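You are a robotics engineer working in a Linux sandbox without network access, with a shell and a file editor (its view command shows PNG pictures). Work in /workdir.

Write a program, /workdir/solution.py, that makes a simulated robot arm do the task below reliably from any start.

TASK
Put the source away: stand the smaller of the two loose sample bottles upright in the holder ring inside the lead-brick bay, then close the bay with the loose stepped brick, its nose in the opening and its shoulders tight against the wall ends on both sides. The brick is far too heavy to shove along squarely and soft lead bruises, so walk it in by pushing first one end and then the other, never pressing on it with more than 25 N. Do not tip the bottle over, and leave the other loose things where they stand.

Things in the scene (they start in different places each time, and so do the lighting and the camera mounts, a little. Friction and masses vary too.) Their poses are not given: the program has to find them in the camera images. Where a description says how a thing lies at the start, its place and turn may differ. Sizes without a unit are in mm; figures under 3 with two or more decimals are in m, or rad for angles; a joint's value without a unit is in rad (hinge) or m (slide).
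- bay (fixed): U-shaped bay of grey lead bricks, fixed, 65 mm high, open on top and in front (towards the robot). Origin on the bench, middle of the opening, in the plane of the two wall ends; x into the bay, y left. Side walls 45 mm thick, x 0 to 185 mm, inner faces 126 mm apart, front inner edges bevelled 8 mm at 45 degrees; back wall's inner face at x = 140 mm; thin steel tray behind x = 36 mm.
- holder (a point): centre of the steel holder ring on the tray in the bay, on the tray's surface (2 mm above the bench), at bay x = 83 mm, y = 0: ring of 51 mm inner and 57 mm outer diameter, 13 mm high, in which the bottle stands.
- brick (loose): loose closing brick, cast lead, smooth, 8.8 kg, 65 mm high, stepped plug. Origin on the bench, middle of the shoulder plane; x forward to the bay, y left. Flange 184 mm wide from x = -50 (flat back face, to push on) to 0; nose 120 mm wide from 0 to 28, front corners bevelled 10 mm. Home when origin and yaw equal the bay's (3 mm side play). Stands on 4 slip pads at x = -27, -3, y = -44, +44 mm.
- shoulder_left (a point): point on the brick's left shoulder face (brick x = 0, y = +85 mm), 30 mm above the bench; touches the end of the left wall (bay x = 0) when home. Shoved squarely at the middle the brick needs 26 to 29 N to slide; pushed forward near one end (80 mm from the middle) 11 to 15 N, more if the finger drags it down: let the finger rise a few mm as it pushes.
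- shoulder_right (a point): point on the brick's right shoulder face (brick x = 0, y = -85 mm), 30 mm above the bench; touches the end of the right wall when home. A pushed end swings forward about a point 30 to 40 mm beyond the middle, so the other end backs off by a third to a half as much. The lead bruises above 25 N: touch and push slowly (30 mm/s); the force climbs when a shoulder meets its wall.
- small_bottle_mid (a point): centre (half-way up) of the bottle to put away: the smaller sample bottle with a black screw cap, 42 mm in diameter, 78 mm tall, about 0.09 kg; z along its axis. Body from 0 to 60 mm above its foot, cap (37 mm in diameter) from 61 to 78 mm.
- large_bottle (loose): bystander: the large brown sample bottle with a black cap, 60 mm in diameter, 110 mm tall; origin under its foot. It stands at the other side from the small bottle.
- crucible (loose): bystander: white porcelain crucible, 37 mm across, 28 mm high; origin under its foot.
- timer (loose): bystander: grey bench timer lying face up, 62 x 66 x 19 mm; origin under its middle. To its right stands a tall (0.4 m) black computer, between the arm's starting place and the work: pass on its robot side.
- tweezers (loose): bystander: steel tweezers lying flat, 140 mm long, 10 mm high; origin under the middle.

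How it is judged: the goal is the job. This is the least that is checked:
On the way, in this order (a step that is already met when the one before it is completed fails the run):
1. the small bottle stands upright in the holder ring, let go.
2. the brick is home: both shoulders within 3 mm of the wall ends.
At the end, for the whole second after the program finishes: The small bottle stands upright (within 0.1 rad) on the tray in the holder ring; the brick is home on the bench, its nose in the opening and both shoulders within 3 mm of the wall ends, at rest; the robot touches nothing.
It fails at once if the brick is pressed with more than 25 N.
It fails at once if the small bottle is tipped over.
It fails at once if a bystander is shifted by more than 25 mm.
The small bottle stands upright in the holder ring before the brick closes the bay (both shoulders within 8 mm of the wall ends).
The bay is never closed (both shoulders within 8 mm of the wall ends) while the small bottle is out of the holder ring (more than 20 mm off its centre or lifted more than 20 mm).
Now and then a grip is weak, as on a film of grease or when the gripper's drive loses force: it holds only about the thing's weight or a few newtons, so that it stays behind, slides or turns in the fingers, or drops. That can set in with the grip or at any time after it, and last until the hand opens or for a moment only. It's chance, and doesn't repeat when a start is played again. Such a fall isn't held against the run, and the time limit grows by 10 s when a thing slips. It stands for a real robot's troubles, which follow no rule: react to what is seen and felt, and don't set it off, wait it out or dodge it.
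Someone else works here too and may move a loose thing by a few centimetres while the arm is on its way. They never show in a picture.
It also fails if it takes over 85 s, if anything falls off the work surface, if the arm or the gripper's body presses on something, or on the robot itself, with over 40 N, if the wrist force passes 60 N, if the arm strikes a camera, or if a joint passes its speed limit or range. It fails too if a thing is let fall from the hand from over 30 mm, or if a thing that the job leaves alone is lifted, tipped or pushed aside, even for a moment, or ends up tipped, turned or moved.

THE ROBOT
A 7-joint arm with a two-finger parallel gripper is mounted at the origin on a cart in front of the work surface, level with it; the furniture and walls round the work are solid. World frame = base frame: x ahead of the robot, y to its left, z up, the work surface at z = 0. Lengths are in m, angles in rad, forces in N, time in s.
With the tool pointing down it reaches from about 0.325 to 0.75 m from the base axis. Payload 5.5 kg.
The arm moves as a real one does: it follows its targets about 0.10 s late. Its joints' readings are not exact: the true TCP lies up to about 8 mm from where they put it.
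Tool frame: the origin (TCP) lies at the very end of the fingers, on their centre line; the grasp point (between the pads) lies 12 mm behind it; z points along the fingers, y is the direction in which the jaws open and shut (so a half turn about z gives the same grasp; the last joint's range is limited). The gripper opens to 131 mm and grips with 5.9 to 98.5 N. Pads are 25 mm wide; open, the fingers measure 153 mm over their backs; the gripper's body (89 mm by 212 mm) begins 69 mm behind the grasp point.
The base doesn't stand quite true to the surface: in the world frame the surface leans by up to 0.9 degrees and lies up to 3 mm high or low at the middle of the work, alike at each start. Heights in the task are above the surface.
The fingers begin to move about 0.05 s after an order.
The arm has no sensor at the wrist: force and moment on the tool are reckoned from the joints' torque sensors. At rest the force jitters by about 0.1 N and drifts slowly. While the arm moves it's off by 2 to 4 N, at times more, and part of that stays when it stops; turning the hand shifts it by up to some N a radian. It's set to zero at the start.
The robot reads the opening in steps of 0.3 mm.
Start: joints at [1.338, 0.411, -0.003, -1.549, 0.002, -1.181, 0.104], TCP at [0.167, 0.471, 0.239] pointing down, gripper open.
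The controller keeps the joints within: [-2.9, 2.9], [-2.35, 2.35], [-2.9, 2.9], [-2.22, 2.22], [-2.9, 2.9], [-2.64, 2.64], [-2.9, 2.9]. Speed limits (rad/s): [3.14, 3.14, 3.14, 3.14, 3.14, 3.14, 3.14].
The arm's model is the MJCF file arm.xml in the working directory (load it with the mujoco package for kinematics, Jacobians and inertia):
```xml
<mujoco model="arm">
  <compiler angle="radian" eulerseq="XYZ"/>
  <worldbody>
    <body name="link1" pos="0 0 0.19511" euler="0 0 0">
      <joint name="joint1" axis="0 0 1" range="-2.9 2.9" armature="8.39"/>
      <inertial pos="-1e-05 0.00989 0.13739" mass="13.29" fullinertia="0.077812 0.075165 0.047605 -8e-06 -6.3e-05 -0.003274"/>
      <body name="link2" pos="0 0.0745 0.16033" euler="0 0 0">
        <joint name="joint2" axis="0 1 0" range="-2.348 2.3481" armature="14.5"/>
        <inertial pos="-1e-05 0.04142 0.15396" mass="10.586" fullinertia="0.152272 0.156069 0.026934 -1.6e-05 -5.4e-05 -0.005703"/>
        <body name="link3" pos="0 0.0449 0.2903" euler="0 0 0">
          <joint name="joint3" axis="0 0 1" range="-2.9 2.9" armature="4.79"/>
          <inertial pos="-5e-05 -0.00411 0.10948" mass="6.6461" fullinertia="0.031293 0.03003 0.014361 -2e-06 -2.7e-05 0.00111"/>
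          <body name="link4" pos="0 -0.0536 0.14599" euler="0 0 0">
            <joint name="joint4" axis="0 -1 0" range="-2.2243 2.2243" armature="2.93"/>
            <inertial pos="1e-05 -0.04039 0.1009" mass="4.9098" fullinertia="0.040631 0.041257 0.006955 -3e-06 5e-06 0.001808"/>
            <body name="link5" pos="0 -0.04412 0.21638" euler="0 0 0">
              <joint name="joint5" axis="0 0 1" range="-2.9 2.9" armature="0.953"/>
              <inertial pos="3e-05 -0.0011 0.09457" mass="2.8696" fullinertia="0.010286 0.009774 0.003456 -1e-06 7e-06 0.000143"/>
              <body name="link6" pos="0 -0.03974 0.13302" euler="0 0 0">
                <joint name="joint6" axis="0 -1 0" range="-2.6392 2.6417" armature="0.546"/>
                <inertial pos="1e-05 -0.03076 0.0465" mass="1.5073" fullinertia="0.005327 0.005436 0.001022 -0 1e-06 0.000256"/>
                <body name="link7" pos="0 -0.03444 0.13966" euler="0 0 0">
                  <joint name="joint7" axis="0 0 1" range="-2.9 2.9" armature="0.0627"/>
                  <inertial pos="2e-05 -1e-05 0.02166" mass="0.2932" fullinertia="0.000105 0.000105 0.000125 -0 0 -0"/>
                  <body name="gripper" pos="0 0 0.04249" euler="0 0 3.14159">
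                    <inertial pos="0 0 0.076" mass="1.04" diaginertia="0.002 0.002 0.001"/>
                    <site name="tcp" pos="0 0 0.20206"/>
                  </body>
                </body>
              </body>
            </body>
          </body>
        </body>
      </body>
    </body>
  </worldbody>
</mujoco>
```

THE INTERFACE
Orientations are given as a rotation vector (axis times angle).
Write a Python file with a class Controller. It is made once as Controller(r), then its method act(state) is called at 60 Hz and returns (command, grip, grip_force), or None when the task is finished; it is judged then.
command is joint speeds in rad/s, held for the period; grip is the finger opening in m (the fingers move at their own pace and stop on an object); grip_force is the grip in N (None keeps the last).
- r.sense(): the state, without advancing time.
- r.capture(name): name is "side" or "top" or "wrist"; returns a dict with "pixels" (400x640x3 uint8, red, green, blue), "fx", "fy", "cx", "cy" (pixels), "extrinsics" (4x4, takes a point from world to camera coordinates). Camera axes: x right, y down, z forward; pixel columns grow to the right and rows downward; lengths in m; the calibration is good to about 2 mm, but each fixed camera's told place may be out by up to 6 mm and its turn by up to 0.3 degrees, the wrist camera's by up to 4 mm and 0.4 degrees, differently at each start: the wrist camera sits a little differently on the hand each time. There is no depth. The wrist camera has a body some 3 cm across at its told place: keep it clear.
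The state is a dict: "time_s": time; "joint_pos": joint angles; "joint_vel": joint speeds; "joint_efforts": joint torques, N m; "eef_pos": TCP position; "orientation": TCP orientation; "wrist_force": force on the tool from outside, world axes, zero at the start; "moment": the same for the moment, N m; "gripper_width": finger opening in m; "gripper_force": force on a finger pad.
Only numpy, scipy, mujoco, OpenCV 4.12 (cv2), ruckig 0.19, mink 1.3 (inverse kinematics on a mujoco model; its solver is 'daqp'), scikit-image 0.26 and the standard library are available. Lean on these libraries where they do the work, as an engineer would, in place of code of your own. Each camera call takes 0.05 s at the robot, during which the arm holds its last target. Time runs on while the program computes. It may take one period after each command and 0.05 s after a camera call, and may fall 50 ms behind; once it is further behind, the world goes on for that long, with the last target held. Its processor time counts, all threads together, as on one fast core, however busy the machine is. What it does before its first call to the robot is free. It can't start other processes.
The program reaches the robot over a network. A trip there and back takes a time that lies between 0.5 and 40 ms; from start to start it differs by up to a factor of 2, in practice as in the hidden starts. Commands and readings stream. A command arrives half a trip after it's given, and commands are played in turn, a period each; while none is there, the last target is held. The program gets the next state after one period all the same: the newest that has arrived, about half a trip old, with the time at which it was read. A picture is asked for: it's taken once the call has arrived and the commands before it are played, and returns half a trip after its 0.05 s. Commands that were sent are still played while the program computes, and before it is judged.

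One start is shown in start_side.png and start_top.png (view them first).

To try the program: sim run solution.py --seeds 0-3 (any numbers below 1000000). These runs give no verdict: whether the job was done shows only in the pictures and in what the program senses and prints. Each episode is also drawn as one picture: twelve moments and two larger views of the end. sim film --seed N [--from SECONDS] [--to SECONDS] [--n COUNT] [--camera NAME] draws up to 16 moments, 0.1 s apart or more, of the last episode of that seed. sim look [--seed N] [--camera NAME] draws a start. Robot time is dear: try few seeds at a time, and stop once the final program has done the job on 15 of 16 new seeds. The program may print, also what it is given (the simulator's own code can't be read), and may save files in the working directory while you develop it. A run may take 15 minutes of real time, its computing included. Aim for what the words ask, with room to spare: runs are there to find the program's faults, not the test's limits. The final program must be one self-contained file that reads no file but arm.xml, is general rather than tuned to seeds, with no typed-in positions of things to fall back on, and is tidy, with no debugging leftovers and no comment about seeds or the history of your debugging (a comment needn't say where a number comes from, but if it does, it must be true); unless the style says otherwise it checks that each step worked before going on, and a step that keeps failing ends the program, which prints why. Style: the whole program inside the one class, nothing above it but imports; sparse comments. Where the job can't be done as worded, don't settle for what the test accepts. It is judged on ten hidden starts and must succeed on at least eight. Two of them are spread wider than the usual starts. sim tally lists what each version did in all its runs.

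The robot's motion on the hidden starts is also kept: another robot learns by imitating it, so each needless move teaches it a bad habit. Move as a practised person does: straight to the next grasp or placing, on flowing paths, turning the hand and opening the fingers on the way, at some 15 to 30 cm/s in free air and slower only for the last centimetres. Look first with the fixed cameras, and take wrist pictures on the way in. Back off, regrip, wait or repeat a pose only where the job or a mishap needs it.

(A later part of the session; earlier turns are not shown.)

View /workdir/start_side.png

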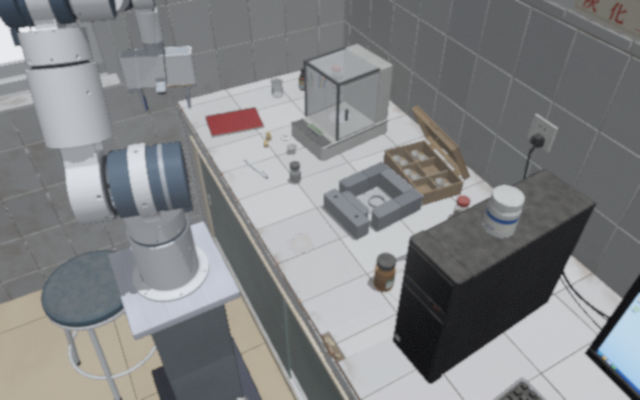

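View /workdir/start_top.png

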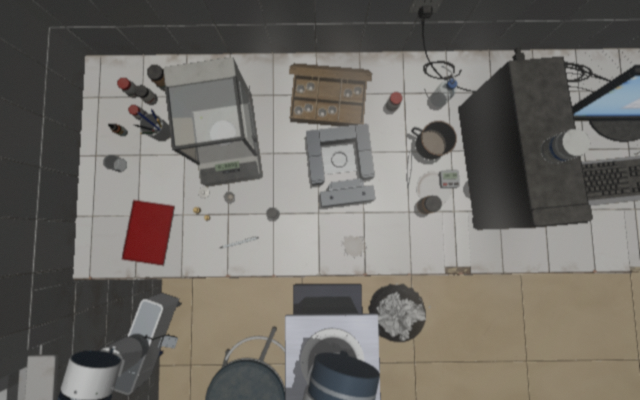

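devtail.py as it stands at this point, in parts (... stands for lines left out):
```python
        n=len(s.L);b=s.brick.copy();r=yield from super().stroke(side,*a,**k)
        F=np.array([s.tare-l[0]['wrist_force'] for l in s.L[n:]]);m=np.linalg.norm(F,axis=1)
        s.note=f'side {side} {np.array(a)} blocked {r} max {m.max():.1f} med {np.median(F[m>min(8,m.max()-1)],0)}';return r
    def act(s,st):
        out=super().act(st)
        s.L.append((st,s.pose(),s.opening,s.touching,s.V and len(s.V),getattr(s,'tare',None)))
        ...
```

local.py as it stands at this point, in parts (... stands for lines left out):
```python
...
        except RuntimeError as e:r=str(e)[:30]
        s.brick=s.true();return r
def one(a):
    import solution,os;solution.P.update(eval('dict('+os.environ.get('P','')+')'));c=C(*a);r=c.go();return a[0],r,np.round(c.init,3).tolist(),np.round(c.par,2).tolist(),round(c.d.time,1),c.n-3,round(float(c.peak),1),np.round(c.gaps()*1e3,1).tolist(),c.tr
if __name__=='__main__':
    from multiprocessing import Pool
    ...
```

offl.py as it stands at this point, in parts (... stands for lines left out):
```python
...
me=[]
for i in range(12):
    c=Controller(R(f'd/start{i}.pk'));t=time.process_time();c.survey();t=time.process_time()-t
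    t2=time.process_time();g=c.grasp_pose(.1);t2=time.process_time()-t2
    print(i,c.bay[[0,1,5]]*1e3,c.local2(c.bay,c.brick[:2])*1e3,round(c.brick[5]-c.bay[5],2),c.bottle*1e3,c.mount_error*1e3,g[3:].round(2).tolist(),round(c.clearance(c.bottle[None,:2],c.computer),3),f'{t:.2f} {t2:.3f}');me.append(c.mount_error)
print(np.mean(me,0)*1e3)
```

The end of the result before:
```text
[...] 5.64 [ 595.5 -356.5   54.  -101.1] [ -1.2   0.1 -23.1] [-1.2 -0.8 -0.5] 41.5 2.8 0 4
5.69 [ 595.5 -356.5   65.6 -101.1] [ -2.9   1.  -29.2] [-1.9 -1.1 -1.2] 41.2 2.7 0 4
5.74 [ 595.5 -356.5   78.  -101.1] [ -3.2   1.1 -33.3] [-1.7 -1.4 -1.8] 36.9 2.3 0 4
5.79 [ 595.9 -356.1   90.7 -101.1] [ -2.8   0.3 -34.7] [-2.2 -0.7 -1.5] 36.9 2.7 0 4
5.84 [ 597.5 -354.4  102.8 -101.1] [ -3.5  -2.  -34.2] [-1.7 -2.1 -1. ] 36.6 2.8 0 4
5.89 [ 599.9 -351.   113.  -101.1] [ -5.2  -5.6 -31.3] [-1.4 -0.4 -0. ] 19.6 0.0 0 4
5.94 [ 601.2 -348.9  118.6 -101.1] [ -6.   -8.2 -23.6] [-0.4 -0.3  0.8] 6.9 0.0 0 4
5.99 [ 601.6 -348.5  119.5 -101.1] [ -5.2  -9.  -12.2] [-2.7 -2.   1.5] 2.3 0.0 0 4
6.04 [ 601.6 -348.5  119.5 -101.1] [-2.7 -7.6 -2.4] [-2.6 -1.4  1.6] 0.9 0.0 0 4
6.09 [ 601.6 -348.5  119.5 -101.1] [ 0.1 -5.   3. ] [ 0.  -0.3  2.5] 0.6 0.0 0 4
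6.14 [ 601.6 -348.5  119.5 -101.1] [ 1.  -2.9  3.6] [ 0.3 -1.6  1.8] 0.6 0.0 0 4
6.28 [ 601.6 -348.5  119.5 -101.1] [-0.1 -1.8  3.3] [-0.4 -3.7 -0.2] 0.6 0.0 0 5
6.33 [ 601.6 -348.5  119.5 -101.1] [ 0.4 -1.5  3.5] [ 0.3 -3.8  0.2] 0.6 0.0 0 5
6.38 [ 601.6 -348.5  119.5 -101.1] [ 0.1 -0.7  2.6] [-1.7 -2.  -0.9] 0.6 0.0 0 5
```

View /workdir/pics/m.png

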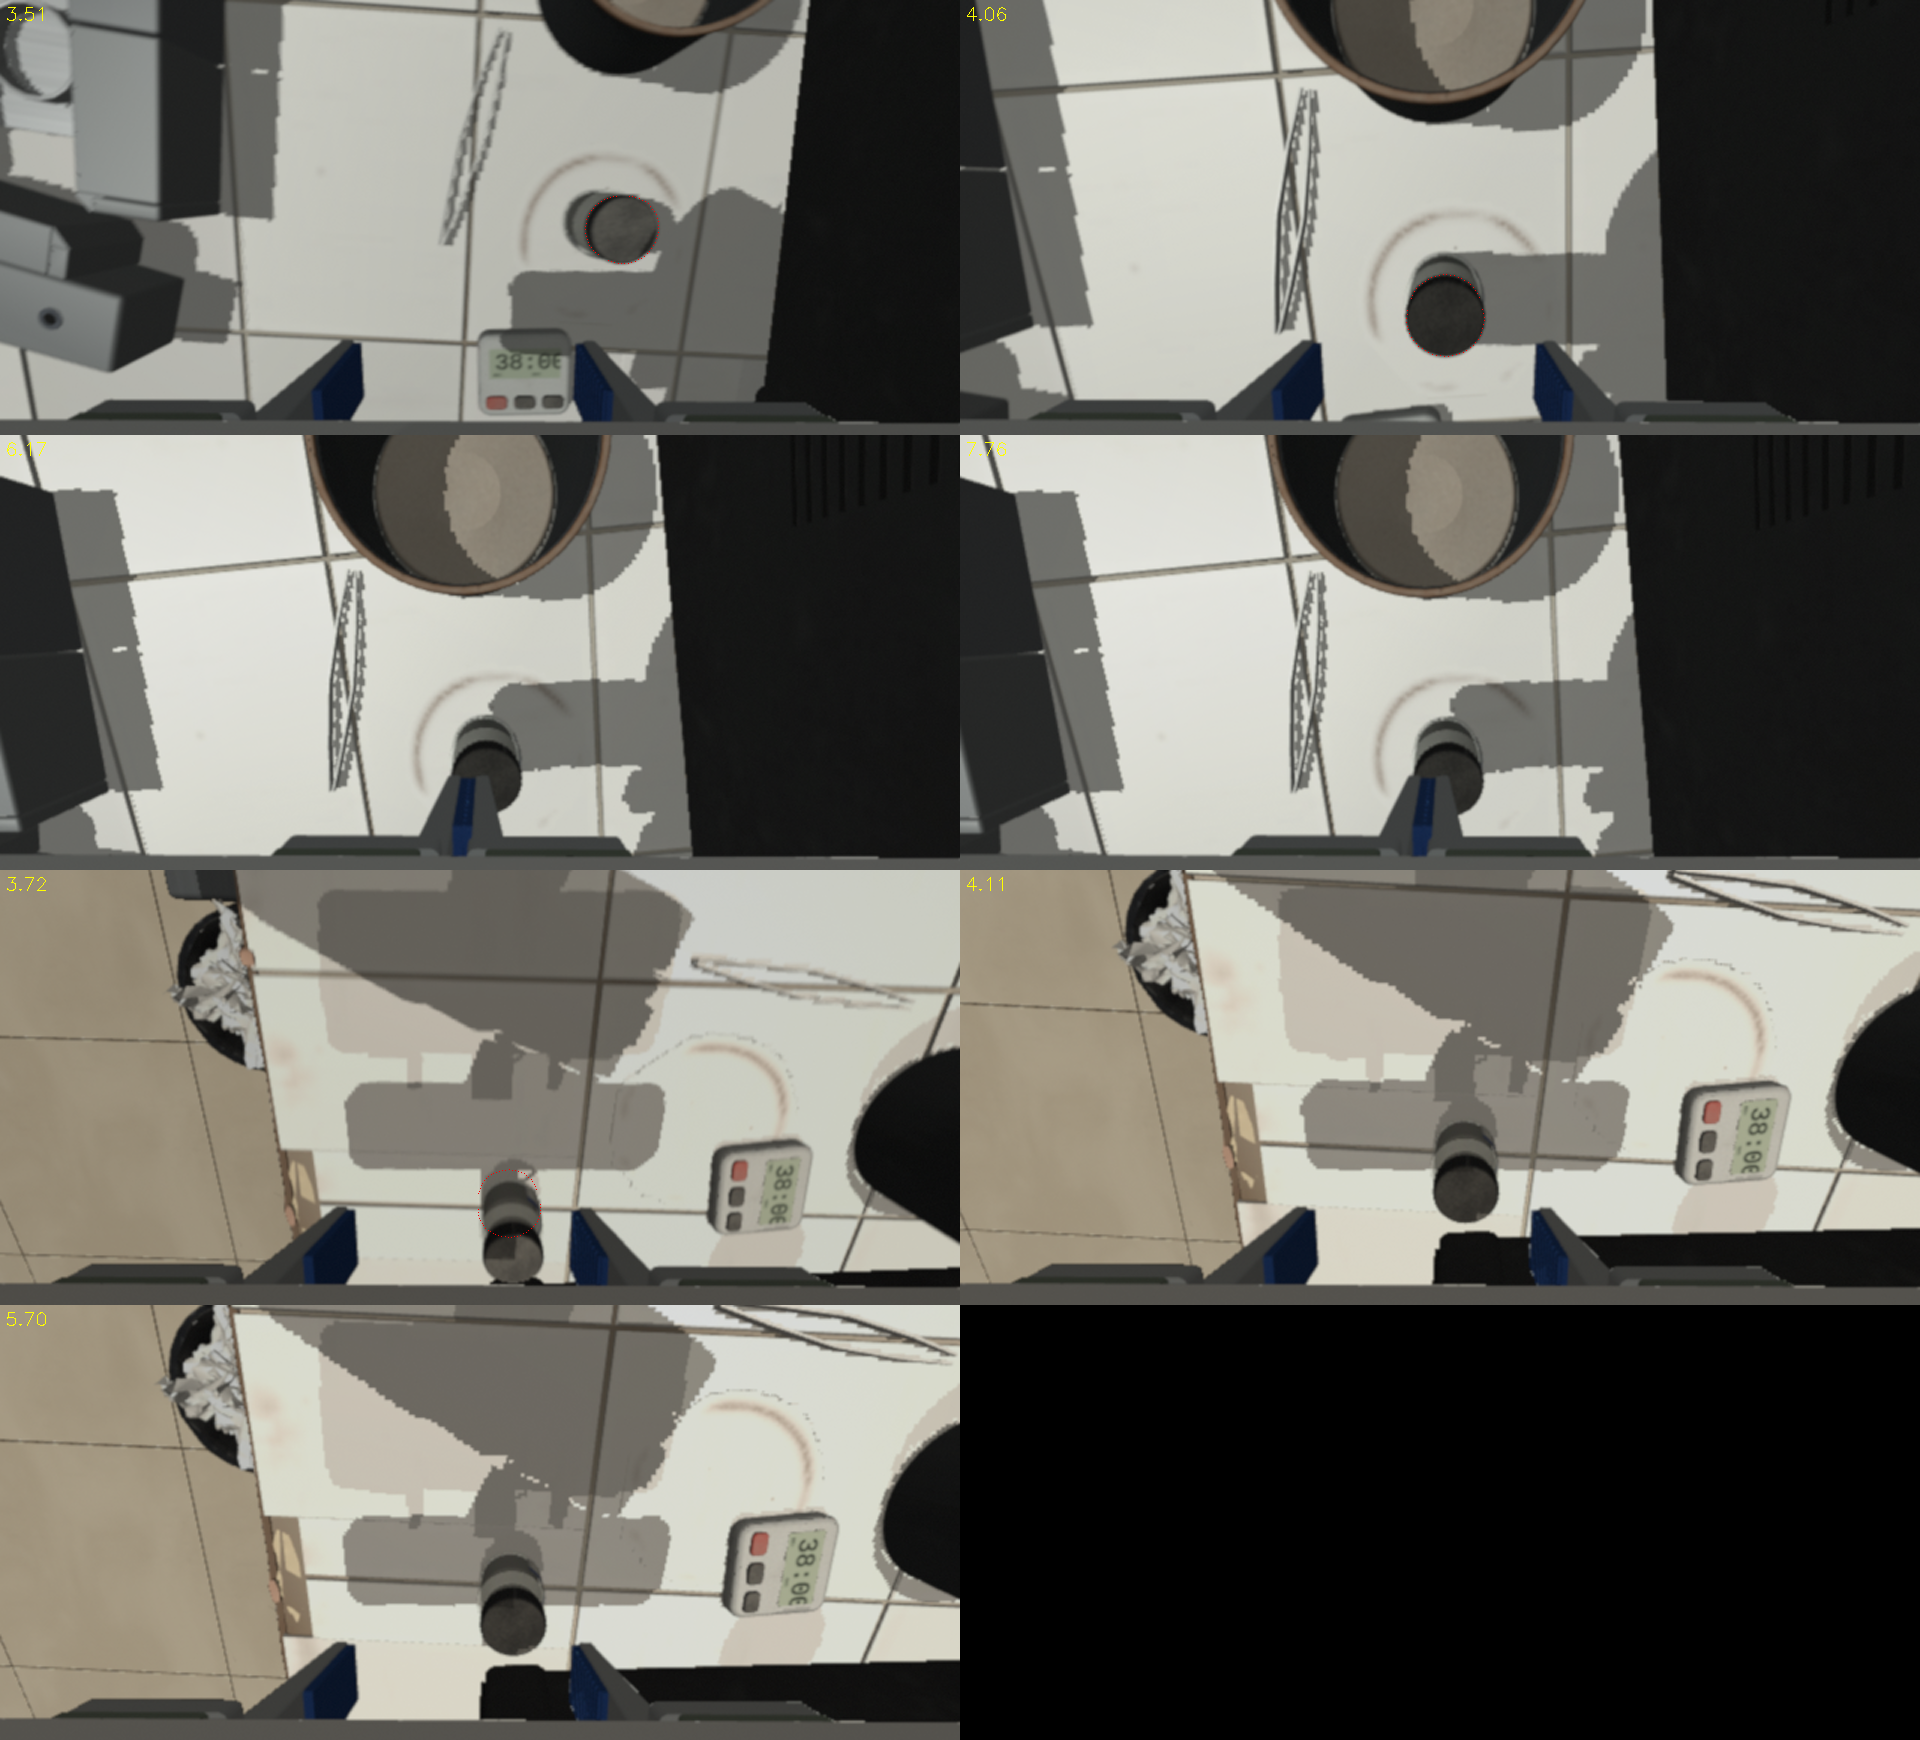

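```bash
cd /workdir; export OMP_NUM_THREADS=1; cat > solution.py <<'E'
from collections import deque

import cv2
import mink
import mujoco
import numpy as np
import ruckig
from scipy.spatial.transform import Rotation


class Controller:
    """Stands the small bottle in the holder ring, then walks the brick home.

    The job is a generator that yields once per control period. A hand pose is
    (x, y, z, yaw, lean); a thing's pose is (x, y, z, roll, pitch, yaw); a bottle is
    given by the point under its foot. A side is 1 for left and -1 for right.
    """

    DT = 1 / 60
    BAY = np.array([(0, 71), (0, 108), (185, 108), (185, -108), (0, -108), (0, -71),
                    (8, -63), (140, -63), (140, 63), (8, 63)]) / 1000
    BRICK = np.array([(-50, 92), (0, 92), (0, 60), (18, 60), (28, 50), (28, -50),
                      (18, -60), (0, -60), (0, -92), (-50, -92)]) / 1000
    LEAD_TOP = 0.065
    HOLDER = np.array([0.083, 0, 0.002])
    BOTTLE_WIDTH, BOTTLE_TOP, CAP_BOTTOM = 0.042, 0.078, 0.061
    CAP_RADIUS = 0.0174                         # of the ribbed cap's outline in a picture
    CLEAR_ROWS = 258                            # below this row the wrist camera sees the hand
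    WIDE, READY, NARROW = 0.131, 0.085, 0.064   # finger openings
    GENTLE, FIRM = 15.0, 40.0                   # grip forces
    GRASP_HEIGHT, CARRY_HEIGHT, PUSH_HEIGHT = 0.033, 0.100, 0.033
    FINGER = np.array([0.012, 0.070])           # pushing edge of the open left finger
    PUSH_POINT = np.array([-0.050, 0.079])      # on the brick's left end
    PIVOT = np.array([-0.015, -0.033])          # on the brick, while its left end is pushed
    PUSH_LIMIT, STEER_FORCE = 19.0, 6.5
    SWING_STEP = 0.01

    def __init__(self, r):
        self.r = r
        model = mujoco.MjModel.from_xml_path("arm.xml")
        self.arm = mink.Configuration(model)
        self.reach = mink.FrameTask("tcp", "site", position_cost=1.0, orientation_cost=0.1)
        self.posture = mink.PostureTask(model, cost=[0, 0, 0.004, 0, 0, 0, 0])
        self.posture.set_target(np.zeros(7))
        self.limits = [mink.ConfigurationLimit(model, min_distance_from_limits=0.02),
                       mink.VelocityLimit(model, {f"joint{i}": 2.2 for i in range(1, 8)})]
        self.otg = ruckig.Ruckig(5, self.DT)
        self.plan = ruckig.InputParameter(5)
        self.plan.synchronization = ruckig.Synchronization.No
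        self.step = ruckig.OutputParameter(5)
        self.bay_edges = self.outline(self.BAY)
        holes = [self.circle(radius, self.LEAD_TOP, 20) + [-0.025, y, 0, 0, 0, 0]
                 for y in (-0.055, 0.055) for radius in (0.0032, 0.006)]
        self.brick_edges = np.vstack([self.outline(self.BRICK), *holes])

        self.state = r.sense()
        self.arm.update(self.state["joint_pos"])
        self.plan.current_position = self.hand()
        self.move(self.hand())
        self.sent = deque([self.arm.q] * 12, maxlen=12)
        self.forces = deque(maxlen=8)
        self.opening, self.squeeze = self.WIDE, self.GENTLE
        self.pushing = False
        self.mount_error = np.zeros(3)
        self.job = self.run()

    def act(self, state):
        self.state = state
        self.forces.append(state["wrist_force"])
        try:
            next(self.job)
        except StopIteration:
            return None
        return self.servo(), self.opening, self.squeeze

    def run(self):
        try:
            self.survey()
            yield from self.stow_bottle()
            yield from self.close_bay()
            print("Done: the bottle is in the holder and the bay is closed.")
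        except RuntimeError as error:
            print(f"Stopped: {error}.")
            self.drive(np.zeros(5))
            yield from self.wait(0.4)

    def survey(self):
        top = self.look("top")
        middle = np.array([0.09, 0, 0, 0, 0, 0])
        bay = self.search(top, self.bay_edges - middle, np.array([0.6, 0, 0, 0, 0, 0]),
                          0.24, np.arange(-0.6, 0.61, 0.06), 0.004)
        bay[:2] -= self.turn(bay[5]) @ middle[:2]
        self.bay, fit = self.refine(top, self.bay_edges, bay, (0.02, 0.001, 0.003, 0.2), (2, 1.5))
        if fit < 0.5:
            raise RuntimeError("the bay was not found")
        self.brick = self.search_brick(top, 0.003)
        self.tall_things = self.find_tall_things(top)
        self.bottle = self.scan_bench(top)
        self.calibrate_wrist()

    # The bottle

    def stow_bottle(self):
        for _ in range(4):
            if (yield from self.pick()) and (yield from self.carry()) and (yield from self.set_in()):
                return
            yield from self.find_again()
            if self.in_holder(self.bottle):
                return
        raise RuntimeError("the bottle could not be stood in the holder")

    def pick(self):
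        yield from self.swing_to(self.choose_grasp(0.135))
        yield from self.until(lambda: self.remaining() < 0.001 or self.remaining() < 0.055 and self.cap_in_view())
        for _ in range(4):
            seen = self.sight_bottle(0.07, [self.bottle[2]])
            if seen is None:
                if self.remaining() < 0.001:
                    return False
                yield from self.arrive()
                continue
            self.bottle = seen
            hover = self.choose_grasp(self.BOTTLE_TOP + 0.014)
            self.move(hover, 0.25, climb=0.08)
            if self.remaining(height=False) < 0.008:
                break
            yield from self.until(lambda: self.remaining(height=False) < 0.002 and self.remaining() < 0.025)
        else:
            return False
        self.grasp = hover - [0, 0, self.BOTTLE_TOP + 0.014 - self.GRASP_HEIGHT, 0, 0]
        self.move(self.grasp, 0.1, climb=0.15)
        yield from self.arrive(0.003)
        return (yield from self.grip_and_lift())

    def choose_grasp(self, height):
        """Sets the opening; returns the least turned hand pose over the bottle that clears its neighbours."""
        lead = [self.place2(self.bay, self.BAY), self.place2(self.brick, self.BRICK)]
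        box = np.array([(x, y) for x in (-1, 0, 1) for y in (-1, -0.5, 0, 0.5, 1) if 1 in (abs(x), abs(y))])
        options = []
        for offset in np.linspace(-np.pi / 2, np.pi / 2, 13):
            frame = np.array([*self.bottle, 0, 0, self.bay[5] + offset])
            widths, leans = [], []
            for opening, cost in ((self.READY, 0), (self.NARROW, 0.4)):
                fingers = self.place2(frame, box * [0.013, opening / 2 + 0.011])
                widths.append((cost + 300 * max(0, 0.012 - self.clearance(fingers, lead)), opening))
            for lean in (0.0, 0.2, -0.2):
                body = np.vstack([box * [0.045, 0.106] + [0.07 * lean, 0], [0.085 + 0.17 * lean, 0]])
                room = self.clearance(self.place2(frame, body), self.tall_things)
                leans.append((3 * abs(lean) + 300 * max(0, 0.02 - room), lean))
            (cramp, opening), (crowd, lean) = min(widths), min(leans)
            options.append((cramp + crowd + abs(offset) + 0.3 * abs(frame[5] - self.pose()[3]),
                            frame[5], lean, opening))
        _, yaw, lean, self.opening = min(options)
        xy = self.bottle[:2] - self.turn(yaw) @ [0.012 * lean, 0]
        return np.array([*xy, self.bottle[2] + height, yaw, lean])

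    def grip_and_lift(self):
        """Lifts the bottle off; if the grip gives way, sets it back and takes hold again."""
        for _ in range(3):
            ready, self.opening, self.squeeze = self.opening, 0.0, self.GENTLE
            yield from self.until(lambda: self.state["gripper_width"] < self.BOTTLE_WIDTH + 0.002, 1.0)
            yield from self.wait(0.1)
            if not self.holding():
                return False
            self.foot = self.to_hand(self.bottle) * [1, 0, 1]
            if not self.slipping():
                top = self.hand_for_foot(self.CARRY_HEIGHT, *self.grasp[3:])[2]
                self.move([*self.grasp[:2], top, *self.grasp[3:]], 0.25)
                yield from self.until(lambda: self.slipping() or self.remaining() < 0.03)
                if not self.slipping():
                    return True
                self.move(self.grasp, 0.07, brisk=True)
                rest = np.mean(self.forces, axis=0)[2]
                yield from self.until(lambda: not self.holding() or self.remaining() < 1e-4
                                      or self.state["wrist_force"][2] > rest + 8)
                if not self.holding():
                    return False
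                self.drive(np.zeros(5))
                yield from self.wait(0.1)
            self.opening = ready
            yield from self.until(lambda: self.state["gripper_width"] > ready - 0.012, 1.0)
            self.move(self.grasp, 0.1)
            yield from self.arrive(0.003)
        return False

    def carry(self):
        yaw, lean = self.grasp[3:]
        self.carried = (yaw if lean else self.bay[5], lean)
        self.move(self.hand_for_foot(self.CARRY_HEIGHT, *self.carried), climb=0.25)
        yield from self.until(lambda: self.remaining() < 0.01 or self.on_cap() or self.watch_grip())
        if self.on_cap():
            self.foot[2] += 0.03
            self.move(self.hand_for_foot(self.CARRY_HEIGHT - 0.01, *self.carried), climb=0.25)
            yield from self.until(lambda: self.remaining() < 0.01 or self.watch_grip())
        return self.holding()

    def set_in(self):
        """Lowers the bottle into the ring, lets go and checks that it stands there."""
        if not self.sight_holder():
            return False
        self.move(self.hand_for_foot(0.021, *self.carried), 0.1, climb=0.15)
        yield from self.until(lambda: self.remaining() < 0.004 or self.watch_grip())
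        for nudge in (0.0, 0.003, -0.003):
            if not (self.holding() and self.sight_holder()):
                return False
            self.foot[0] += nudge
            if (yield from self.touch_down()) < 0.009:
                break
            self.move(self.hand_for_foot(0.022, *self.carried), 0.1)
            yield from self.arrive()
        else:
            raise RuntimeError("the bottle keeps landing on the ring")
        self.bottle = self.holder()
        self.opening = self.NARROW
        yield from self.until(lambda: self.state["gripper_width"] > self.BOTTLE_WIDTH + 0.004, 1.0)
        self.move([*self.pose()[:2], self.bay[2] + 0.115, *self.pose()[3:]], 0.25)
        yield from self.until(lambda: self.remaining() < 0.012)
        seen = self.sight_bottle(0.03, [self.bottle[2]])
        return seen is not None and self.in_holder(seen)

    def touch_down(self):
        """Lowers the bottle until it is felt to stand; returns its foot's height over the tray."""
        self.squeeze = self.GENTLE
        rest = np.mean(self.forces, axis=0)[2]
        goal = self.hand_for_foot(-0.006, *self.carried)

        def landed():
            return np.mean(list(self.forces)[-2:], axis=0)[2] > rest + 4 or not self.holding()

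        for speed, left in ((0.04, 0.014), (0.012, 1e-4)):
            self.move(goal, 0.05, climb=speed, brisk=True)
            yield from self.until(lambda: landed() or self.remaining() < left)
        self.move([*self.pose()[:2], self.hand()[2], *self.pose()[3:]], 0.05, brisk=True)
        yield from self.wait(0.1)
        return (self.from_hand(self.foot) - self.holder())[2]

    def find_again(self):
        """Stops, opens and looks for the bottle: from above where it was last, else over the whole bench."""
        print("The bottle is not where it should be; looking for it.")
        if self.opening == 0 and self.holding():
            raise RuntimeError("the bottle is in the fingers but cannot be made out")
        self.opening, attitude = self.NARROW, self.pose()[3:]
        height = self.bay[2] + 0.17
        self.move([*self.pose()[:2], height, *attitude], 0.25)
        yield from self.until(lambda: self.remaining() < 0.04)
        self.opening = self.READY
        self.move([*self.bottle[:2], height, *attitude], 0.2, climb=0.25)
        yield from self.arrive(0.003)
        seen = self.sight_bottle(0.11, [self.bay[2], self.bay[2] + self.LEAD_TOP])
        if seen is None:
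            yield from self.swing_to(np.array([0.2, 0.42, 0.23, 0.6, 0]))
            yield from self.arrive(0.01)
            seen = self.scan_bench(self.look("top"))
        self.bottle = seen

    def watch_grip(self):
        """Grips harder if the bottle slips and keeps track of it; True once it is gone."""
        if not self.holding():
            return True
        self.bottle = np.append(self.from_hand(self.foot)[:2], self.bay[2])
        if self.slipping():
            self.squeeze = self.FIRM
        return False

    def holding(self):
        return 0.031 < self.state["gripper_width"] < self.BOTTLE_WIDTH + 0.006

    def on_cap(self):
        return self.state["gripper_width"] < self.BOTTLE_WIDTH - 0.0035

    def slipping(self):
        return self.on_cap() or self.state["gripper_force"] < self.GENTLE / 2

    def hand_for_foot(self, height, yaw, lean):
        """The hand pose that puts the held bottle's foot at a height over the holder."""
        offset = self.attitude(yaw, lean) @ self.foot
        return np.array([*(self.holder() + [0, 0, height] - offset), yaw, lean])

    def holder(self):
        return self.place3(self.bay, self.HOLDER)

    def in_holder(self, foot):
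        offset = foot - self.holder()
        return np.linalg.norm(offset[:2]) < 0.008 and offset[2] < 0.009

    # The brick

    def close_bay(self):
        behind = self.place2(self.bay, np.array([-0.10, 0]))
        self.move([*behind, self.bay[2] + 0.115, self.bay[5], 0], climb=0.25)
        yield from self.until(lambda: self.hand()[2] > self.bay[2] + 0.09)
        self.opening = self.WIDE
        yield from self.until(lambda: self.remaining() < 0.02)
        self.sight_brick()
        side = max((1, -1), key=lambda end: self.plan_stroke(end)[2])
        start = self.push_pose(side, 0.009)
        self.move([*start[:2], self.bay[2] + self.LEAD_TOP + 0.015, *start[3:]], 0.2, climb=0.1)
        yield from self.until(lambda: self.remaining(height=False) < 0.003)
        self.move(start, 0.1, climb=0.15)
        yield from self.until(lambda: self.remaining() < 0.012)
        self.sight_brick()
        for _ in range(2):
            self.move(self.push_pose(side, 0.005), 0.1)
            yield from self.arrive()
            self.tare = np.mean(self.forces, axis=0)
            yield from self.walk(side)
            self.move(self.pose() + [*(self.turn(self.bay[5]) @ [-0.03, 0]), 0, 0, 0], 0.12)
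            yield from self.arrive(0.01)
            self.sight_brick()
            left, right = self.gaps()
            if max(left, right) < 0.0025:
                return
            side = 1 if left > right else -1
        raise RuntimeError("the brick is not home after walking it in")

    def walk(self, side):
        stalled = 0
        for _ in range(24):
            before = self.gaps()
            blocked = yield from self.stroke(side, self.PUSH_LIMIT + min(stalled, 2))
            self.sight_brick()
            gaps = self.gaps()
            moved = np.abs(gaps - before).max()
            if blocked and gaps.max() < 0.002 and moved < 0.003:
                return
            stalled = stalled + 1 if moved < 0.001 else 0
            if stalled > 5:
                break
            side = -side
            self.move(self.push_pose(side, 0.002), 0.08)
            yield from self.arrive(0.004)
            rest = np.mean(list(self.forces)[-4:], axis=0)
            if self.state["gripper_force"] < 0.3 and np.linalg.norm(rest - self.tare) < 5:
                self.tare = (self.tare + rest) / 2
        raise RuntimeError("the brick will not go home within the allowed force")

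    def push_pose(self, side, standoff):
        """One open finger just behind an end of the brick, the other turned well clear."""
        mirror = np.array([1, side])
        yaw = self.brick[5] - side * 0.06
        finger = self.place2(self.brick, (self.PUSH_POINT - [standoff, 0]) * mirror)
        xy = finger - self.turn(yaw) @ (self.FINGER * mirror)
        return np.array([*xy, self.bay[2] + self.PUSH_HEIGHT, yaw, -0.03])

    def stroke(self, side, limit):
        """Swings one end of the brick forward; returns whether it ran up against the bay."""
        mirror = np.array([1, side])
        steer, free, swing = self.plan_stroke(side)
        face = self.place2(self.brick, self.PUSH_POINT * mirror)
        pivot = self.place2(self.brick, self.PIVOT * mirror)
        setback, lever = (self.PIVOT - self.PUSH_POINT) * [1, -1]
        ceiling = self.hand()[2] + 0.012
        self.pushing = True
        for _ in range(round(8 / self.DT)):
            hand = self.hand()
            finger = self.turn(hand[3]) @ (self.FINGER * mirror)
            angle = (hand[:2] + finger - face) @ self.turn(self.brick[5])[:, 0] / lever
            axes = self.turn(self.brick[5] - side * max(angle, 0))
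            push = self.tare - np.mean(list(self.forces)[-2:], axis=0)
            ahead, aside = push[:2] @ axes
            # With one finger touching, the pad force reads about half of the push.
            load = max(np.linalg.norm(push), 2 * self.state["gripper_force"])
            if load > limit or angle > swing:
                break
            gain, top_speed = (0.003, 0.025) if angle < free - 0.06 else (0.0018, 0.015)
            speed = min(gain * (limit + 2 - load), top_speed)
            bite = np.clip(ahead / 10, 0, 1)
            # The finger follows the end's arc, bears towards the bay's middle and rises.
            sideways = (bite * speed * (side * setback + 0.011 * steer) / lever
                        + (bite > 0.15) * (1 - bite) * speed * 0.5 * steer
                        + bite * 0.0016 * (bite * steer * self.STEER_FORCE - aside))
            drift = side * (hand[:2] + finger - pivot) @ axes[:, 1] - lever
            if abs(drift) > 0.008 and side * sideways * drift > 0:
                sideways = 0
            rise = bite * 0.0005 * (1.5 - push[2]) * (hand[2] < ceiling)
            spin = -side * bite * speed / lever
            xy = axes @ [speed, sideways] - spin * np.array([-finger[1], finger[0]])
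            self.drive([*xy, rise, spin, 0])
            yield
        self.move(self.pose() - [*(0.003 * axes[:, 0]), 0, 0, 0], 0.06, brisk=True)
        yield from self.wait(0.1)
        return load > limit

    def plan_stroke(self, side):
        """Returns the steering (-1 to 1), the angle that is surely free and the angle to swing.

        A nose corner that lands on a wall's bevel wedges the brick, so a stroke is cut short
        where the next one could no longer bring its own corner in clear of the bevel.
        """
        start = np.array([*self.local2(self.bay, self.brick[:2]), self.brick[5] - self.bay[5]])
        steer, poses, snag = self.foresee(start, side)
        last = index = len(poses) - 1
        free = self.SWING_STEP * min(snag, last)
        while index > 6:
            _, following, snag = self.foresee(poses[index], -side)
            if snag == len(following):
                break
            index -= 1
        to_the_wall = index > last - 2
        return steer, free, self.SWING_STEP * index + 0.15 * to_the_wall

    def foresee(self, start, side):
        """Steering, brick poses (x, y, yaw in the bay) up to the wall, and the first on a bevel."""
        pivot_shift, half_width = 0.005, self.BRICK[1, 1]
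        to_wall = (side * half_width * start[2] - start[0]) / (half_width - self.PIVOT[1])
        off_centre = start[1] + self.PIVOT[0] * start[2]
        steer = np.clip(-off_centre / (pivot_shift * max(to_wall, 0.12)), -1, 1)
        yaws = start[2] - side * np.arange(0, 0.55, self.SWING_STEP)
        spin = np.exp(1j * yaws)
        pivot = complex(self.PIVOT[0] + side * steer * pivot_shift, side * self.PIVOT[1])
        origins = complex(*start[:2]) + pivot * (spin[0] - spin)
        shoulder, corner = (origins + complex(x, side * y) * spin for x, y in self.BRICK[[1, 3]])
        count = max(1, np.count_nonzero(shoulder.real < 0))
        bevel, wall = self.BAY[9]
        overlap = side * corner.imag - wall - np.maximum(bevel - corner.real, 0)
        snags = (overlap > -0.002) & (corner.real < bevel + 0.003)
        poses = np.column_stack([origins.real, origins.imag, yaws])[:count]
        return steer, poses, min(np.append(snags, True).argmax(), count)

    def gaps(self):
        shoulders = self.place2(self.brick, np.array([(0, 0.085), (0, -0.085)]))
        return -self.local2(self.bay, shoulders)[:, 0]

    # Motion

    def move(self, goal, speed=0.28, climb=None, brisk=False):
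        """Heads straight for a hand pose; given a climb speed, the height goes at its own pace."""
        way = np.abs(goal - self.pose())
        top_speed = np.array([speed, speed, speed, 1.5, 0.6])
        length = np.linalg.norm(way[:3] if climb is None else way[:2])
        duration = max(length / speed, *(way / top_speed)[3:], 0.05)
        pace = np.maximum(way / duration, 0.05 * top_speed)
        pace = np.maximum(pace, np.minimum(np.abs(self.plan.current_velocity), top_speed))
        share = np.clip(pace / top_speed, 0.5, 1)
        if climb is not None:
            pace[2], share[2] = climb, 1
        self.plan.control_interface = ruckig.ControlInterface.Position
        self.plan.target_position = goal
        self.plan.target_velocity = np.zeros(5)
        self.plan.max_velocity = pace
        self.plan.max_acceleration = np.array([1, 1, 1, 5, 3]) * (2.0 if brisk else share)
        self.plan.max_jerk = np.array([1, 1, 1, 6, 4]) * (100.0 if brisk else 10 * share)

    def drive(self, velocity):
        self.move(self.pose(), brisk=True)
        self.plan.control_interface = ruckig.ControlInterface.Velocity
        self.plan.target_velocity = velocity

    def swing_to(self, goal):
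        """Heads for a far goal, bowing out where the straight way passes too near the base."""
        way = goal - self.pose()
        share = -self.pose()[:2] @ way[:2] / max(way[:2] @ way[:2], 1e-6)
        via = self.pose() + share * way
        if 0 < share < 1 and np.linalg.norm(via[:2]) < 0.38:
            via[:2] *= 0.41 / np.linalg.norm(via[:2])
            self.move(via)
            yield from self.until(lambda: self.remaining() < 0.09)
        self.move(goal)

    def servo(self):
        self.otg.update(self.plan, self.step)
        self.step.pass_to_input(self.plan)
        pose = self.pose()
        self.reach.set_target(mink.SE3.from_rotation_and_translation(
            mink.SO3.from_matrix(self.attitude(*pose[3:])), pose[:3]))
        speeds = mink.solve_ik(self.arm, [self.reach, self.posture], self.DT, "daqp",
                               damping=1e-6, limits=self.limits)
        self.arm.integrate_inplace(speeds, self.DT)
        self.sent.append(self.arm.q)
        if self.pushing:
            return speeds
        # Trim the steady error: the joints should lie on the path sent a moment ago.
        old, new, joints = self.sent[0], self.sent[6], self.state["joint_pos"]
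        way = new - old
        error = old + np.clip((joints - old) @ way / (way @ way + 1e-9), 0, 1) * way - joints
        return speeds + np.clip(error, -0.01, 0.01) * 2.5 / (1 + np.linalg.norm(way) / 0.03)

    def until(self, done, timeout=8.0):
        end = self.state["time_s"] + timeout
        while not done() and self.state["time_s"] < end:
            yield

    def wait(self, seconds):
        for _ in range(round(seconds / self.DT)):
            yield

    def arrive(self, tolerance=0.0015):
        yield from self.until(lambda: self.remaining() < 1e-4)
        yield from self.until(lambda: np.linalg.norm((self.hand() - self.pose())[:3]) < tolerance, 0.25)

    def remaining(self, height=True):
        way = self.plan.target_position - self.pose()
        return np.linalg.norm(way * [1, 1, height, 0.07, 0.07])

    def pose(self):
        """The commanded hand pose."""
        return np.array(self.plan.current_position)

    def hand(self):
        """The measured hand pose."""
        x_axis = self.hand_axes()[:, 0]
        return np.array([*self.state["eef_pos"], np.arctan2(x_axis[1], x_axis[0]), -np.arcsin(x_axis[2])])

    def hand_axes(self):
        return Rotation.from_rotvec(self.state["orientation"]).as_matrix()

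    def to_hand(self, point):
        return (point - self.state["eef_pos"]) @ self.hand_axes()

    def from_hand(self, point):
        return point @ self.hand_axes().T + self.state["eef_pos"]

    # Seeing

    def look(self, name):
        view = dict(self.r.capture(name))
        view["log"] = np.log(cv2.cvtColor(view["pixels"], cv2.COLOR_RGB2GRAY).astype(np.float32) + 10)
        view["rows"] = len(view["log"])
        if name == "wrist":
            view["rows"] = self.CLEAR_ROWS
            view["extrinsics"] = np.array(view["extrinsics"])
            view["extrinsics"][:3, 3] += self.mount_error
        return view

    def calibrate_wrist(self):
        """Finds how the wrist camera really sits from where the blue finger pads appear."""
        view = self.look("wrist")
        colour = view["pixels"] / view["pixels"][330:].mean(axis=(0, 1))
        blue = (colour[..., 2] - colour[..., 0]) / (colour[..., 2] + colour[..., 0] + 0.1)
        blue = np.clip(blue, 0.09, 0.18).astype(np.float32)
        pads = np.zeros(blue.shape, np.uint8)
        half = self.state["gripper_width"] / 2
        for side in (-1, 1):
            corners = np.array([(x, side * y, z) for x in (-0.011, 0.011)
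                                for y in (half, half + 0.002) for z in (-0.001, -0.038)])
            pixels = np.int32(self.project(view, self.from_hand(corners)) * 16)
            cv2.fillConvexPoly(pads, cv2.convexHull(pixels), 255, cv2.LINE_AA, 4)
        match = cv2.matchTemplate(blue[195:265, 135:485], np.float32(pads[210:250, 150:470]),
                                  cv2.TM_CCOEFF_NORMED)
        _, score, _, shift = cv2.minMaxLoc(match)
        if score > 0.6:
            self.mount_error = np.append(np.array(shift) - 15, 0) * 0.17 / view["fx"]
        hand = np.eye(4)
        hand[:3] = np.column_stack([self.hand_axes(), self.state["eef_pos"]])
        self.hand_view = {key: view[key] for key in ("fx", "fy", "cx", "cy")}
        self.hand_view["extrinsics"] = view["extrinsics"] @ hand
        self.hand_view["extrinsics"][:3, 3] += self.mount_error

    def cap_in_view(self):
        return self.project(self.hand_view, self.to_hand(self.bottle + [0, 0, self.BOTTLE_TOP]))[1] < 215

    def find_tall_things(self, view):
        """Outlines on the bench of the big black things, which stand taller than the hand's body."""
        step = 0.004
        image, ground = self.flatten(view, np.array([0.6, 0, 0]), (0.29, 0.8), step)
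        black = np.uint8(image < np.percentile(image, 70) - 1.1)
        black = cv2.morphologyEx(black, cv2.MORPH_OPEN, np.ones((3, 3)))
        contours, _ = cv2.findContours(black, cv2.RETR_EXTERNAL, cv2.CHAIN_APPROX_SIMPLE)
        hulls = [cv2.convexHull(contour)[:, 0] for contour in contours]
        return [ground[hull[:, 1], hull[:, 0], :2] for hull in hulls if cv2.contourArea(hull) * step ** 2 > 0.009]

    def scan_bench(self, top):
        found = self.find_cap(top, np.array([0.52, 0, 0]), (0.24, 0.56), 0.002)
        if found is None:
            raise RuntimeError("the small bottle was not found standing on the bench")
        return found

    def find_cap(self, view, near, spread, step):
        """Foot of the upright bottle whose dark round cap shows best around a point."""
        image, ground = self.flatten(view, near + [0, 0, self.BOTTLE_TOP], spread, step)
        slope = self.slope(view, image, ground)
        slope /= np.sqrt(np.abs(slope) ** 2 + 0.6 ** 2)
        rim = self.circle(self.CAP_RADIUS + 0.0007, 0, 48)
        half = round(self.CAP_RADIUS / step) + 2
        match = self.correlate(slope, rim[:, :2] / step + half, rim[:, 3] + 1j * rim[:, 4], half)
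        pale = np.maximum(cv2.blur(image, (half, half)) - np.percentile(image, 80) + 0.75, 0)
        _, score, _, (column, row) = cv2.minMaxLoc(match - 0.5 * pale[half:-half, half:-half])
        return ground[row + half, column + half] - [0, 0, self.BOTTLE_TOP] if score > 0.4 else None

    def refine_bottle(self, view, foot, reaches):
        """Fits the cap's outline: its lower rim on the side that faces the camera, else its top."""
        rim = self.circle(self.CAP_RADIUS, self.BOTTLE_TOP - 0.0005, 60)
        eye = np.linalg.inv(view["extrinsics"])[:3, 3]
        rim[((eye - foot - rim[:, :3]) * rim[:, 3:]).sum(axis=1) > 0, 2] = self.CAP_BOTTOM
        pose, fit = self.refine(view, rim, np.append(foot, [0, 0, 0]), (0.02, 0.004, 1e-4, 1e-4),
                                reaches, dark=True)
        return pose[:3], fit

    def sight_bottle(self, spread, levels):
        """The bottle, if the wrist camera sees it standing on one of the levels near its last place."""
        view = self.look("wrist")
        found = [self.find_cap(view, np.append(self.bottle[:2], level), (spread + 0.02,) * 2, 0.0015)
                 for level in levels]
        fits = [self.refine_bottle(view, foot, (4, 3, 2)) for foot in found if foot is not None]
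        foot, fit = max(fits, key=lambda option: option[1], default=(None, 0))
        return foot if fit > 0.55 else None

    def sight_holder(self):
        """Measures the bay and the held bottle in one picture; False if the bottle is not seen."""
        view = self.look("wrist")
        bay = self.search(view, self.bay_edges, self.bay, 0.018, self.bay[5] + np.array([-0.02, 0, 0.02]), 0.002)
        self.bay, fit = self.refine(view, self.bay_edges, bay, (0.02, 0.005, 0.008, 0.1), (6, 4, 3, 2))
        if fit < 0.4:
            raise RuntimeError("the bay was not seen from above")
        hand = np.linalg.solve(view["extrinsics"], self.hand_view["extrinsics"])
        axes, tcp = hand[:3, :3], hand[:3, 3]
        held = axes @ self.foot + tcp
        foot, fit = self.refine_bottle(view, held, (6, 4, 2))
        if fit < 0.8 or np.linalg.norm(foot - held) > 0.005:
            fits = [self.refine_bottle(view, held - [0, 0, slide], (6, 4, 2, 2))
                    for slide in np.arange(-0.008, 0.045, 0.004)]
            foot, fit = max(fits, key=lambda option: option[1] - 40 * np.linalg.norm((option[0] - held)[:2]))
        self.foot = (foot - tcp) @ axes
        return fit > 0.4

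    def search_brick(self, view, step):
        guess = self.bay.copy()
        guess[:2] = self.place2(self.bay, np.array([-0.04, 0]))
        return self.search(view, self.brick_edges, guess, 0.05, self.bay[5] + np.arange(-0.48, 0.49, 0.04), step)

    def sight_brick(self):
        view = self.look("wrist")
        self.brick, fit = self.refine(view, self.brick_edges, self.search_brick(view, 0.002),
                                      (0.02, 0.004, 0.008, 0.2), (8, 6, 4, 3, 2))
        if fit < 0.4:
            raise RuntimeError("the brick was not seen")
        self.bay, _ = self.refine(view, self.bay_edges, self.bay, (0.002, 0.001, 0.002, 0.002), (4, 3, 2))

    def search(self, view, edges, pose, spread, yaws, step):
        """Coarse pose, by matching edge directions over a range of places and turns."""
        half = int(np.linalg.norm(edges[:, :2], axis=1).max() / step) + 2
        image, ground = self.flatten(view, pose[:3] + [0, 0, self.LEAD_TOP], (spread + half * step,) * 2, step)
        slope = self.slope(view, image, ground)
        field = cv2.GaussianBlur(self.pairs(slope ** 2 / (np.abs(slope) ** 2 + 0.3 ** 2)), (0, 0), 0.7)
        field = field[..., 0] + 1j * field[..., 1]
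        normals = edges[:, 3] + 1j * edges[:, 4]
        matches = np.array([self.correlate(field, edges[:, :2] @ self.turn(yaw).T / step + half,
                                           (normals * np.exp(1j * yaw)) ** 2, half) for yaw in yaws])
        best, row, column = np.unravel_index(matches.argmax(), matches.shape)
        return np.array([*ground[row + half, column + half, :2], *pose[2:5], yaws[best]])

    def refine(self, view, edges, pose, leeway, reaches, dark=False):
        """Pulls model edges onto the picture's; returns the pose and the share of edges that agree.

        leeway is the expected error of the given pose: sideways, in height, in tilt and in yaw.
        reaches holds the search distance in pixels of each round; dark asks for a dark inside.
        """
        scale = np.array(leeway)[[0, 0, 1, 2, 2, 3]]
        change = np.zeros(6)

        def pixels(delta, offset=0.0):
            return self.project(view, self.place3(pose + delta * scale, edges[:, :3] + offset))

        for reach in reaches:
            at = pixels(change)
            along = pixels(change, 0.001 * np.cross([0, 0, 1], edges[:, 3:])) - at
            along /= np.linalg.norm(along, axis=1, keepdims=True)
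            across = along @ self.turn(np.pi / 2).T
            offsets = np.arange(-reach - 1, reach + 1.01, 0.25)
            line = at[:, None] + offsets[:, None] * across[:, None]
            profile = sum(self.sample(view, line + k * along[:, None]) for k in (-1, 0, 1)) / 3
            jump = profile[:, 6:] - profile[:, :-6]
            jump = np.maximum(jump, 0) if dark else np.abs(jump)
            offsets, middle = offsets[4:-4], jump[:, 1:-1]
            peak = (middle >= jump[:, 2:]) & (middle > jump[:, :-2])
            strength = peak * np.tanh(middle / 0.15) * np.exp(-0.5 * (offsets / reach) ** 2)
            visible = ((at > 3) & (at < [view["log"].shape[1] - 3, view["rows"]])).all(axis=1)
            weight = strength.max(axis=1) * visible
            miss = offsets[strength.argmax(axis=1)]
            jacobian = np.column_stack([((pixels(change + 1e-3 * e) - at) * across).sum(axis=1) / 1e-3
                                        for e in np.eye(6)])
            delta = np.zeros(6)
            for _ in range(6):
                trust = weight / (1 + ((jacobian @ delta - miss) / (0.25 * reach)) ** 2)
                delta = np.linalg.solve((jacobian.T * trust) @ jacobian + 2 * np.eye(6),
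                                        jacobian.T @ (trust * miss) - 2 * change)
            change += delta
        agree = (weight > 0.15) & (np.abs(jacobian @ delta - miss) < 0.8)
        return pose + change * scale, agree.sum() / max(visible.sum(), 15)

    def flatten(self, view, centre, spread, step):
        """The picture laid out on a level plane, and the world point of each cell."""
        x, y = (np.arange(-round(s / step), round(s / step) + 1) * step for s in spread)
        ground = np.stack(np.meshgrid(x, y, [0.0], indexing="ij"), axis=-1)[:, :, 0] + centre
        return cv2.GaussianBlur(self.sample(view, self.project(view, ground)), (0, 0), 0.7), ground

    def slope(self, view, image, ground):
        """Brightness gradient of a flattened picture as x + iy, zero where the hand hides it."""
        clear = self.project(view, ground)[..., 1] < view["rows"]
        return (cv2.Sobel(image, -1, 0, 1) + 1j * cv2.Sobel(image, -1, 1, 0)) * clear

    def correlate(self, field, cells, directions, half):
        template = np.zeros((2 * half + 1,) * 2, complex)
        np.add.at(template, tuple(np.round(cells).astype(int).T), directions / len(cells))
        return cv2.matchTemplate(self.pairs(field), self.pairs(template), cv2.TM_CCORR)

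    @staticmethod
    def pairs(field):
        return np.dstack([field.real, field.imag]).astype(np.float32)

    @staticmethod
    def sample(view, pixels):
        return cv2.remap(view["log"], np.float32(pixels), None, cv2.INTER_LINEAR,
                         borderMode=cv2.BORDER_REPLICATE)

    @staticmethod
    def project(view, points):
        seen = points @ view["extrinsics"][:3, :3].T + view["extrinsics"][:3, 3]
        return seen[..., :2] / seen[..., 2:] * [view["fx"], view["fy"]] + [view["cx"], view["cy"]]

    # Geometry

    def outline(self, polygon):
        """Points and outward normals along the rounded top edge of a lead shape."""
        rounding, rows = 0.0007, []
        for a, b in zip(polygon, np.roll(polygon, -1, axis=0)):
            length = np.linalg.norm(b - a)
            normal = self.turn(np.pi / 2) @ (b - a) / length
            for point in np.linspace(a, b, int(length / 0.004) + 1)[1:-1]:
                rows.append([*(point - rounding * normal), self.LEAD_TOP - rounding, *normal, 0])
        return np.array(rows)

    @staticmethod
    def circle(radius, height, count):
        angles = np.linspace(0, 2 * np.pi, count, endpoint=False)
        normals = np.column_stack([np.cos(angles), np.sin(angles), np.zeros(count)])
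        return np.hstack([radius * normals + [0, 0, height], normals])

    @staticmethod
    def clearance(points, polygons):
        contours = [np.float32(polygon * 1000) for polygon in polygons]
        return min((-cv2.pointPolygonTest(contour, point, True) / 1000
                    for point in (points * 1000).tolist() for contour in contours), default=np.inf)

    @staticmethod
    def turn(angle):
        return np.array([[np.cos(angle), -np.sin(angle)], [np.sin(angle), np.cos(angle)]])

    @staticmethod
    def attitude(yaw, lean):
        return Rotation.from_euler("xyz", [np.pi, lean, yaw]).as_matrix()

    @staticmethod
    def place3(pose, points):
        return Rotation.from_euler("xyz", pose[3:]).apply(points) + pose[:3]

    def place2(self, pose, points):
        return points @ self.turn(pose[5]).T + pose[:2]

    def local2(self, pose, points):
        return (points - pose[:2]) @ self.turn(pose[5])
E
sed -i 's/s.touching/s.pushing/; s/yield from super().touch_down();s.say(.down.,(s.from_hand(s.foot)-s.holder())\*1e3)/r=yield from super().touch_down();s.say("down",(s.from_hand(s.foot)-s.holder())*1e3);return r/' devtail.py
sed -i "s/^    def act(s,st):/    def slipping(s):\n        r=super().slipping()\n        if r and s.state['time_s']>getattr(s,'ts',0)+.5: s.ts=s.state['time_s'];s.say('SLIP',s.state['gripper_force'],s.state['gripper_width'],s.state['eef_pos']*1e3)\n        return r\n&/" devtail.py
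sed -i "s/import solution,os;solution.P.update(eval('dict('+os.environ.get('P','')+')'));//" local.py
sed -i 's/c.grasp_pose/c.choose_grasp/; s/round(c.clearance(c.bottle\[None,:2\],c.computer),3)/c.opening,[np.round([*p.min(0),*p.max(0)],2).tolist() for p in c.tall_things]/' offl.py
python offl.py; python local.py 200 1; python local.py 200 1.5
```

```text
0 [ 523.4    1.7 -125.3] [-28.5   4.5] 0.08 [ 576. -302.    0.] [1.6 1.6 0. ] [-0.13, 0.0] 0.085 [[0.44, -0.72, 0.89, -0.48], [0.34, 0.56, 0.55, 0.72]] 0.11 0.002
1 [589.8 -54.9 104.1] [-31.   -0.9] -0.04 [522. 206.   0.] [-2.7  1.1  0. ] [0.1, 0.0] 0.085 [[0.43, -0.71, 0.89, -0.46], [0.33, 0.57, 0.54, 0.73]] 0.10 0.002
2 [ 598.1    0.4 -101.1] [-31.3   3.9] -0.16 [ 578. -348.    0.] [0.5 2.1 0. ] [-0.1, 0.0] 0.085 [[0.44, -0.71, 0.89, -0.48], [0.34, 0.56, 0.53, 0.69]] 0.10 0.002
3 [589.6   1.9  23.4] [-34.   -0.1] -0.12 [ 464. -220.    0.] [ 0.5 -1.1  0. ] [0.02, 0.0] 0.085 [[0.44, -0.72, 0.89, -0.48], [0.34, 0.56, 0.54, 0.72]] 0.10 0.002
4 [593.2 -48.8 -54.5] [-33.8  -2.7] -0.16 [ 548. -204.    0.] [ 1.1 -3.7  0. ] [0.21, 0.0] 0.085 [[0.44, -0.76, 0.89, -0.47]] 0.10 0.002
5 [ 613.3   16.9 -108.9] [-30.7  -2. ] -0.12 [534. 278.   0.] [ 0.5 -1.6  0. ] [-0.11, 0.0] 0.085 [[0.42, -0.76, 0.89, -0.47]] 0.10 0.002
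6 [573.3 -90.5 -24.3] [-28.1   3.3] -0.08 [ 542. -286.    0.] [ 1.6 -0.5  0. ] [-0.02, 0.0] 0.085 [[0.44, -0.7, 0.89, -0.48]] 0.10 0.002
7 [492.3 -38.3 -64.8] [-34.4   6.4] 0.12 [428. 162.   0.] [-0.5 -0.5  0. ] [-0.06, 0.0] 0.085 [[0.44, -0.77, 0.89, -0.47], [0.34, 0.56, 0.55, 0.72]] 0.10 0.002
8 [575.5  19.8  67. ] [-28.   -0.8] -0.04 [ 440. -440.    0.] [-1.1  0.   0. ] [1.64, 0.0] 0.085 [[0.44, -0.76, 0.89, -0.48]] 0.11 0.002
9 [618.1 -48.4  63.8] [-30.4   8.4] 0.16 [ 582. -246.    0.] [1.1 0.  0. ] [0.06, 0.0] 0.085 [[0.45, -0.76, 0.89, -0.47], [0.34, 0.56, 0.55, 0.72]] 0.10 0.002
10 [518.5 -27.9 -88.7] [-30.5  -5.2] 0.12 [520. 220.   0.] [-2.1  1.6  0. ] [-0.09, 0.0] 0.085 [[0.44, -0.7, 0.89, -0.47]] 0.10 0.001
11 [ 487.9 -102.5 -113.6] [-34.7   6.6] -0.12 [514. 338.   0.] [1.6 2.1 0. ] [-0.11, 0.0] 0.085 [[0.43, -0.72, 0.89, -0.48], [0.32, 0.56, 0.53, 0.72]] 0.10 0.002
[0.2 0.1 0. ]
ok 0.98 time 17.7755 n 7.02 peak [ 20.5   28.76 531.3 ] gap [ 0.9   1.21 20.  ]
ok 0.925 time 19.8195 n 8.025 peak [20.6  29.23 67.8 ] gap [ 1.    1.51 34.5 ]
```

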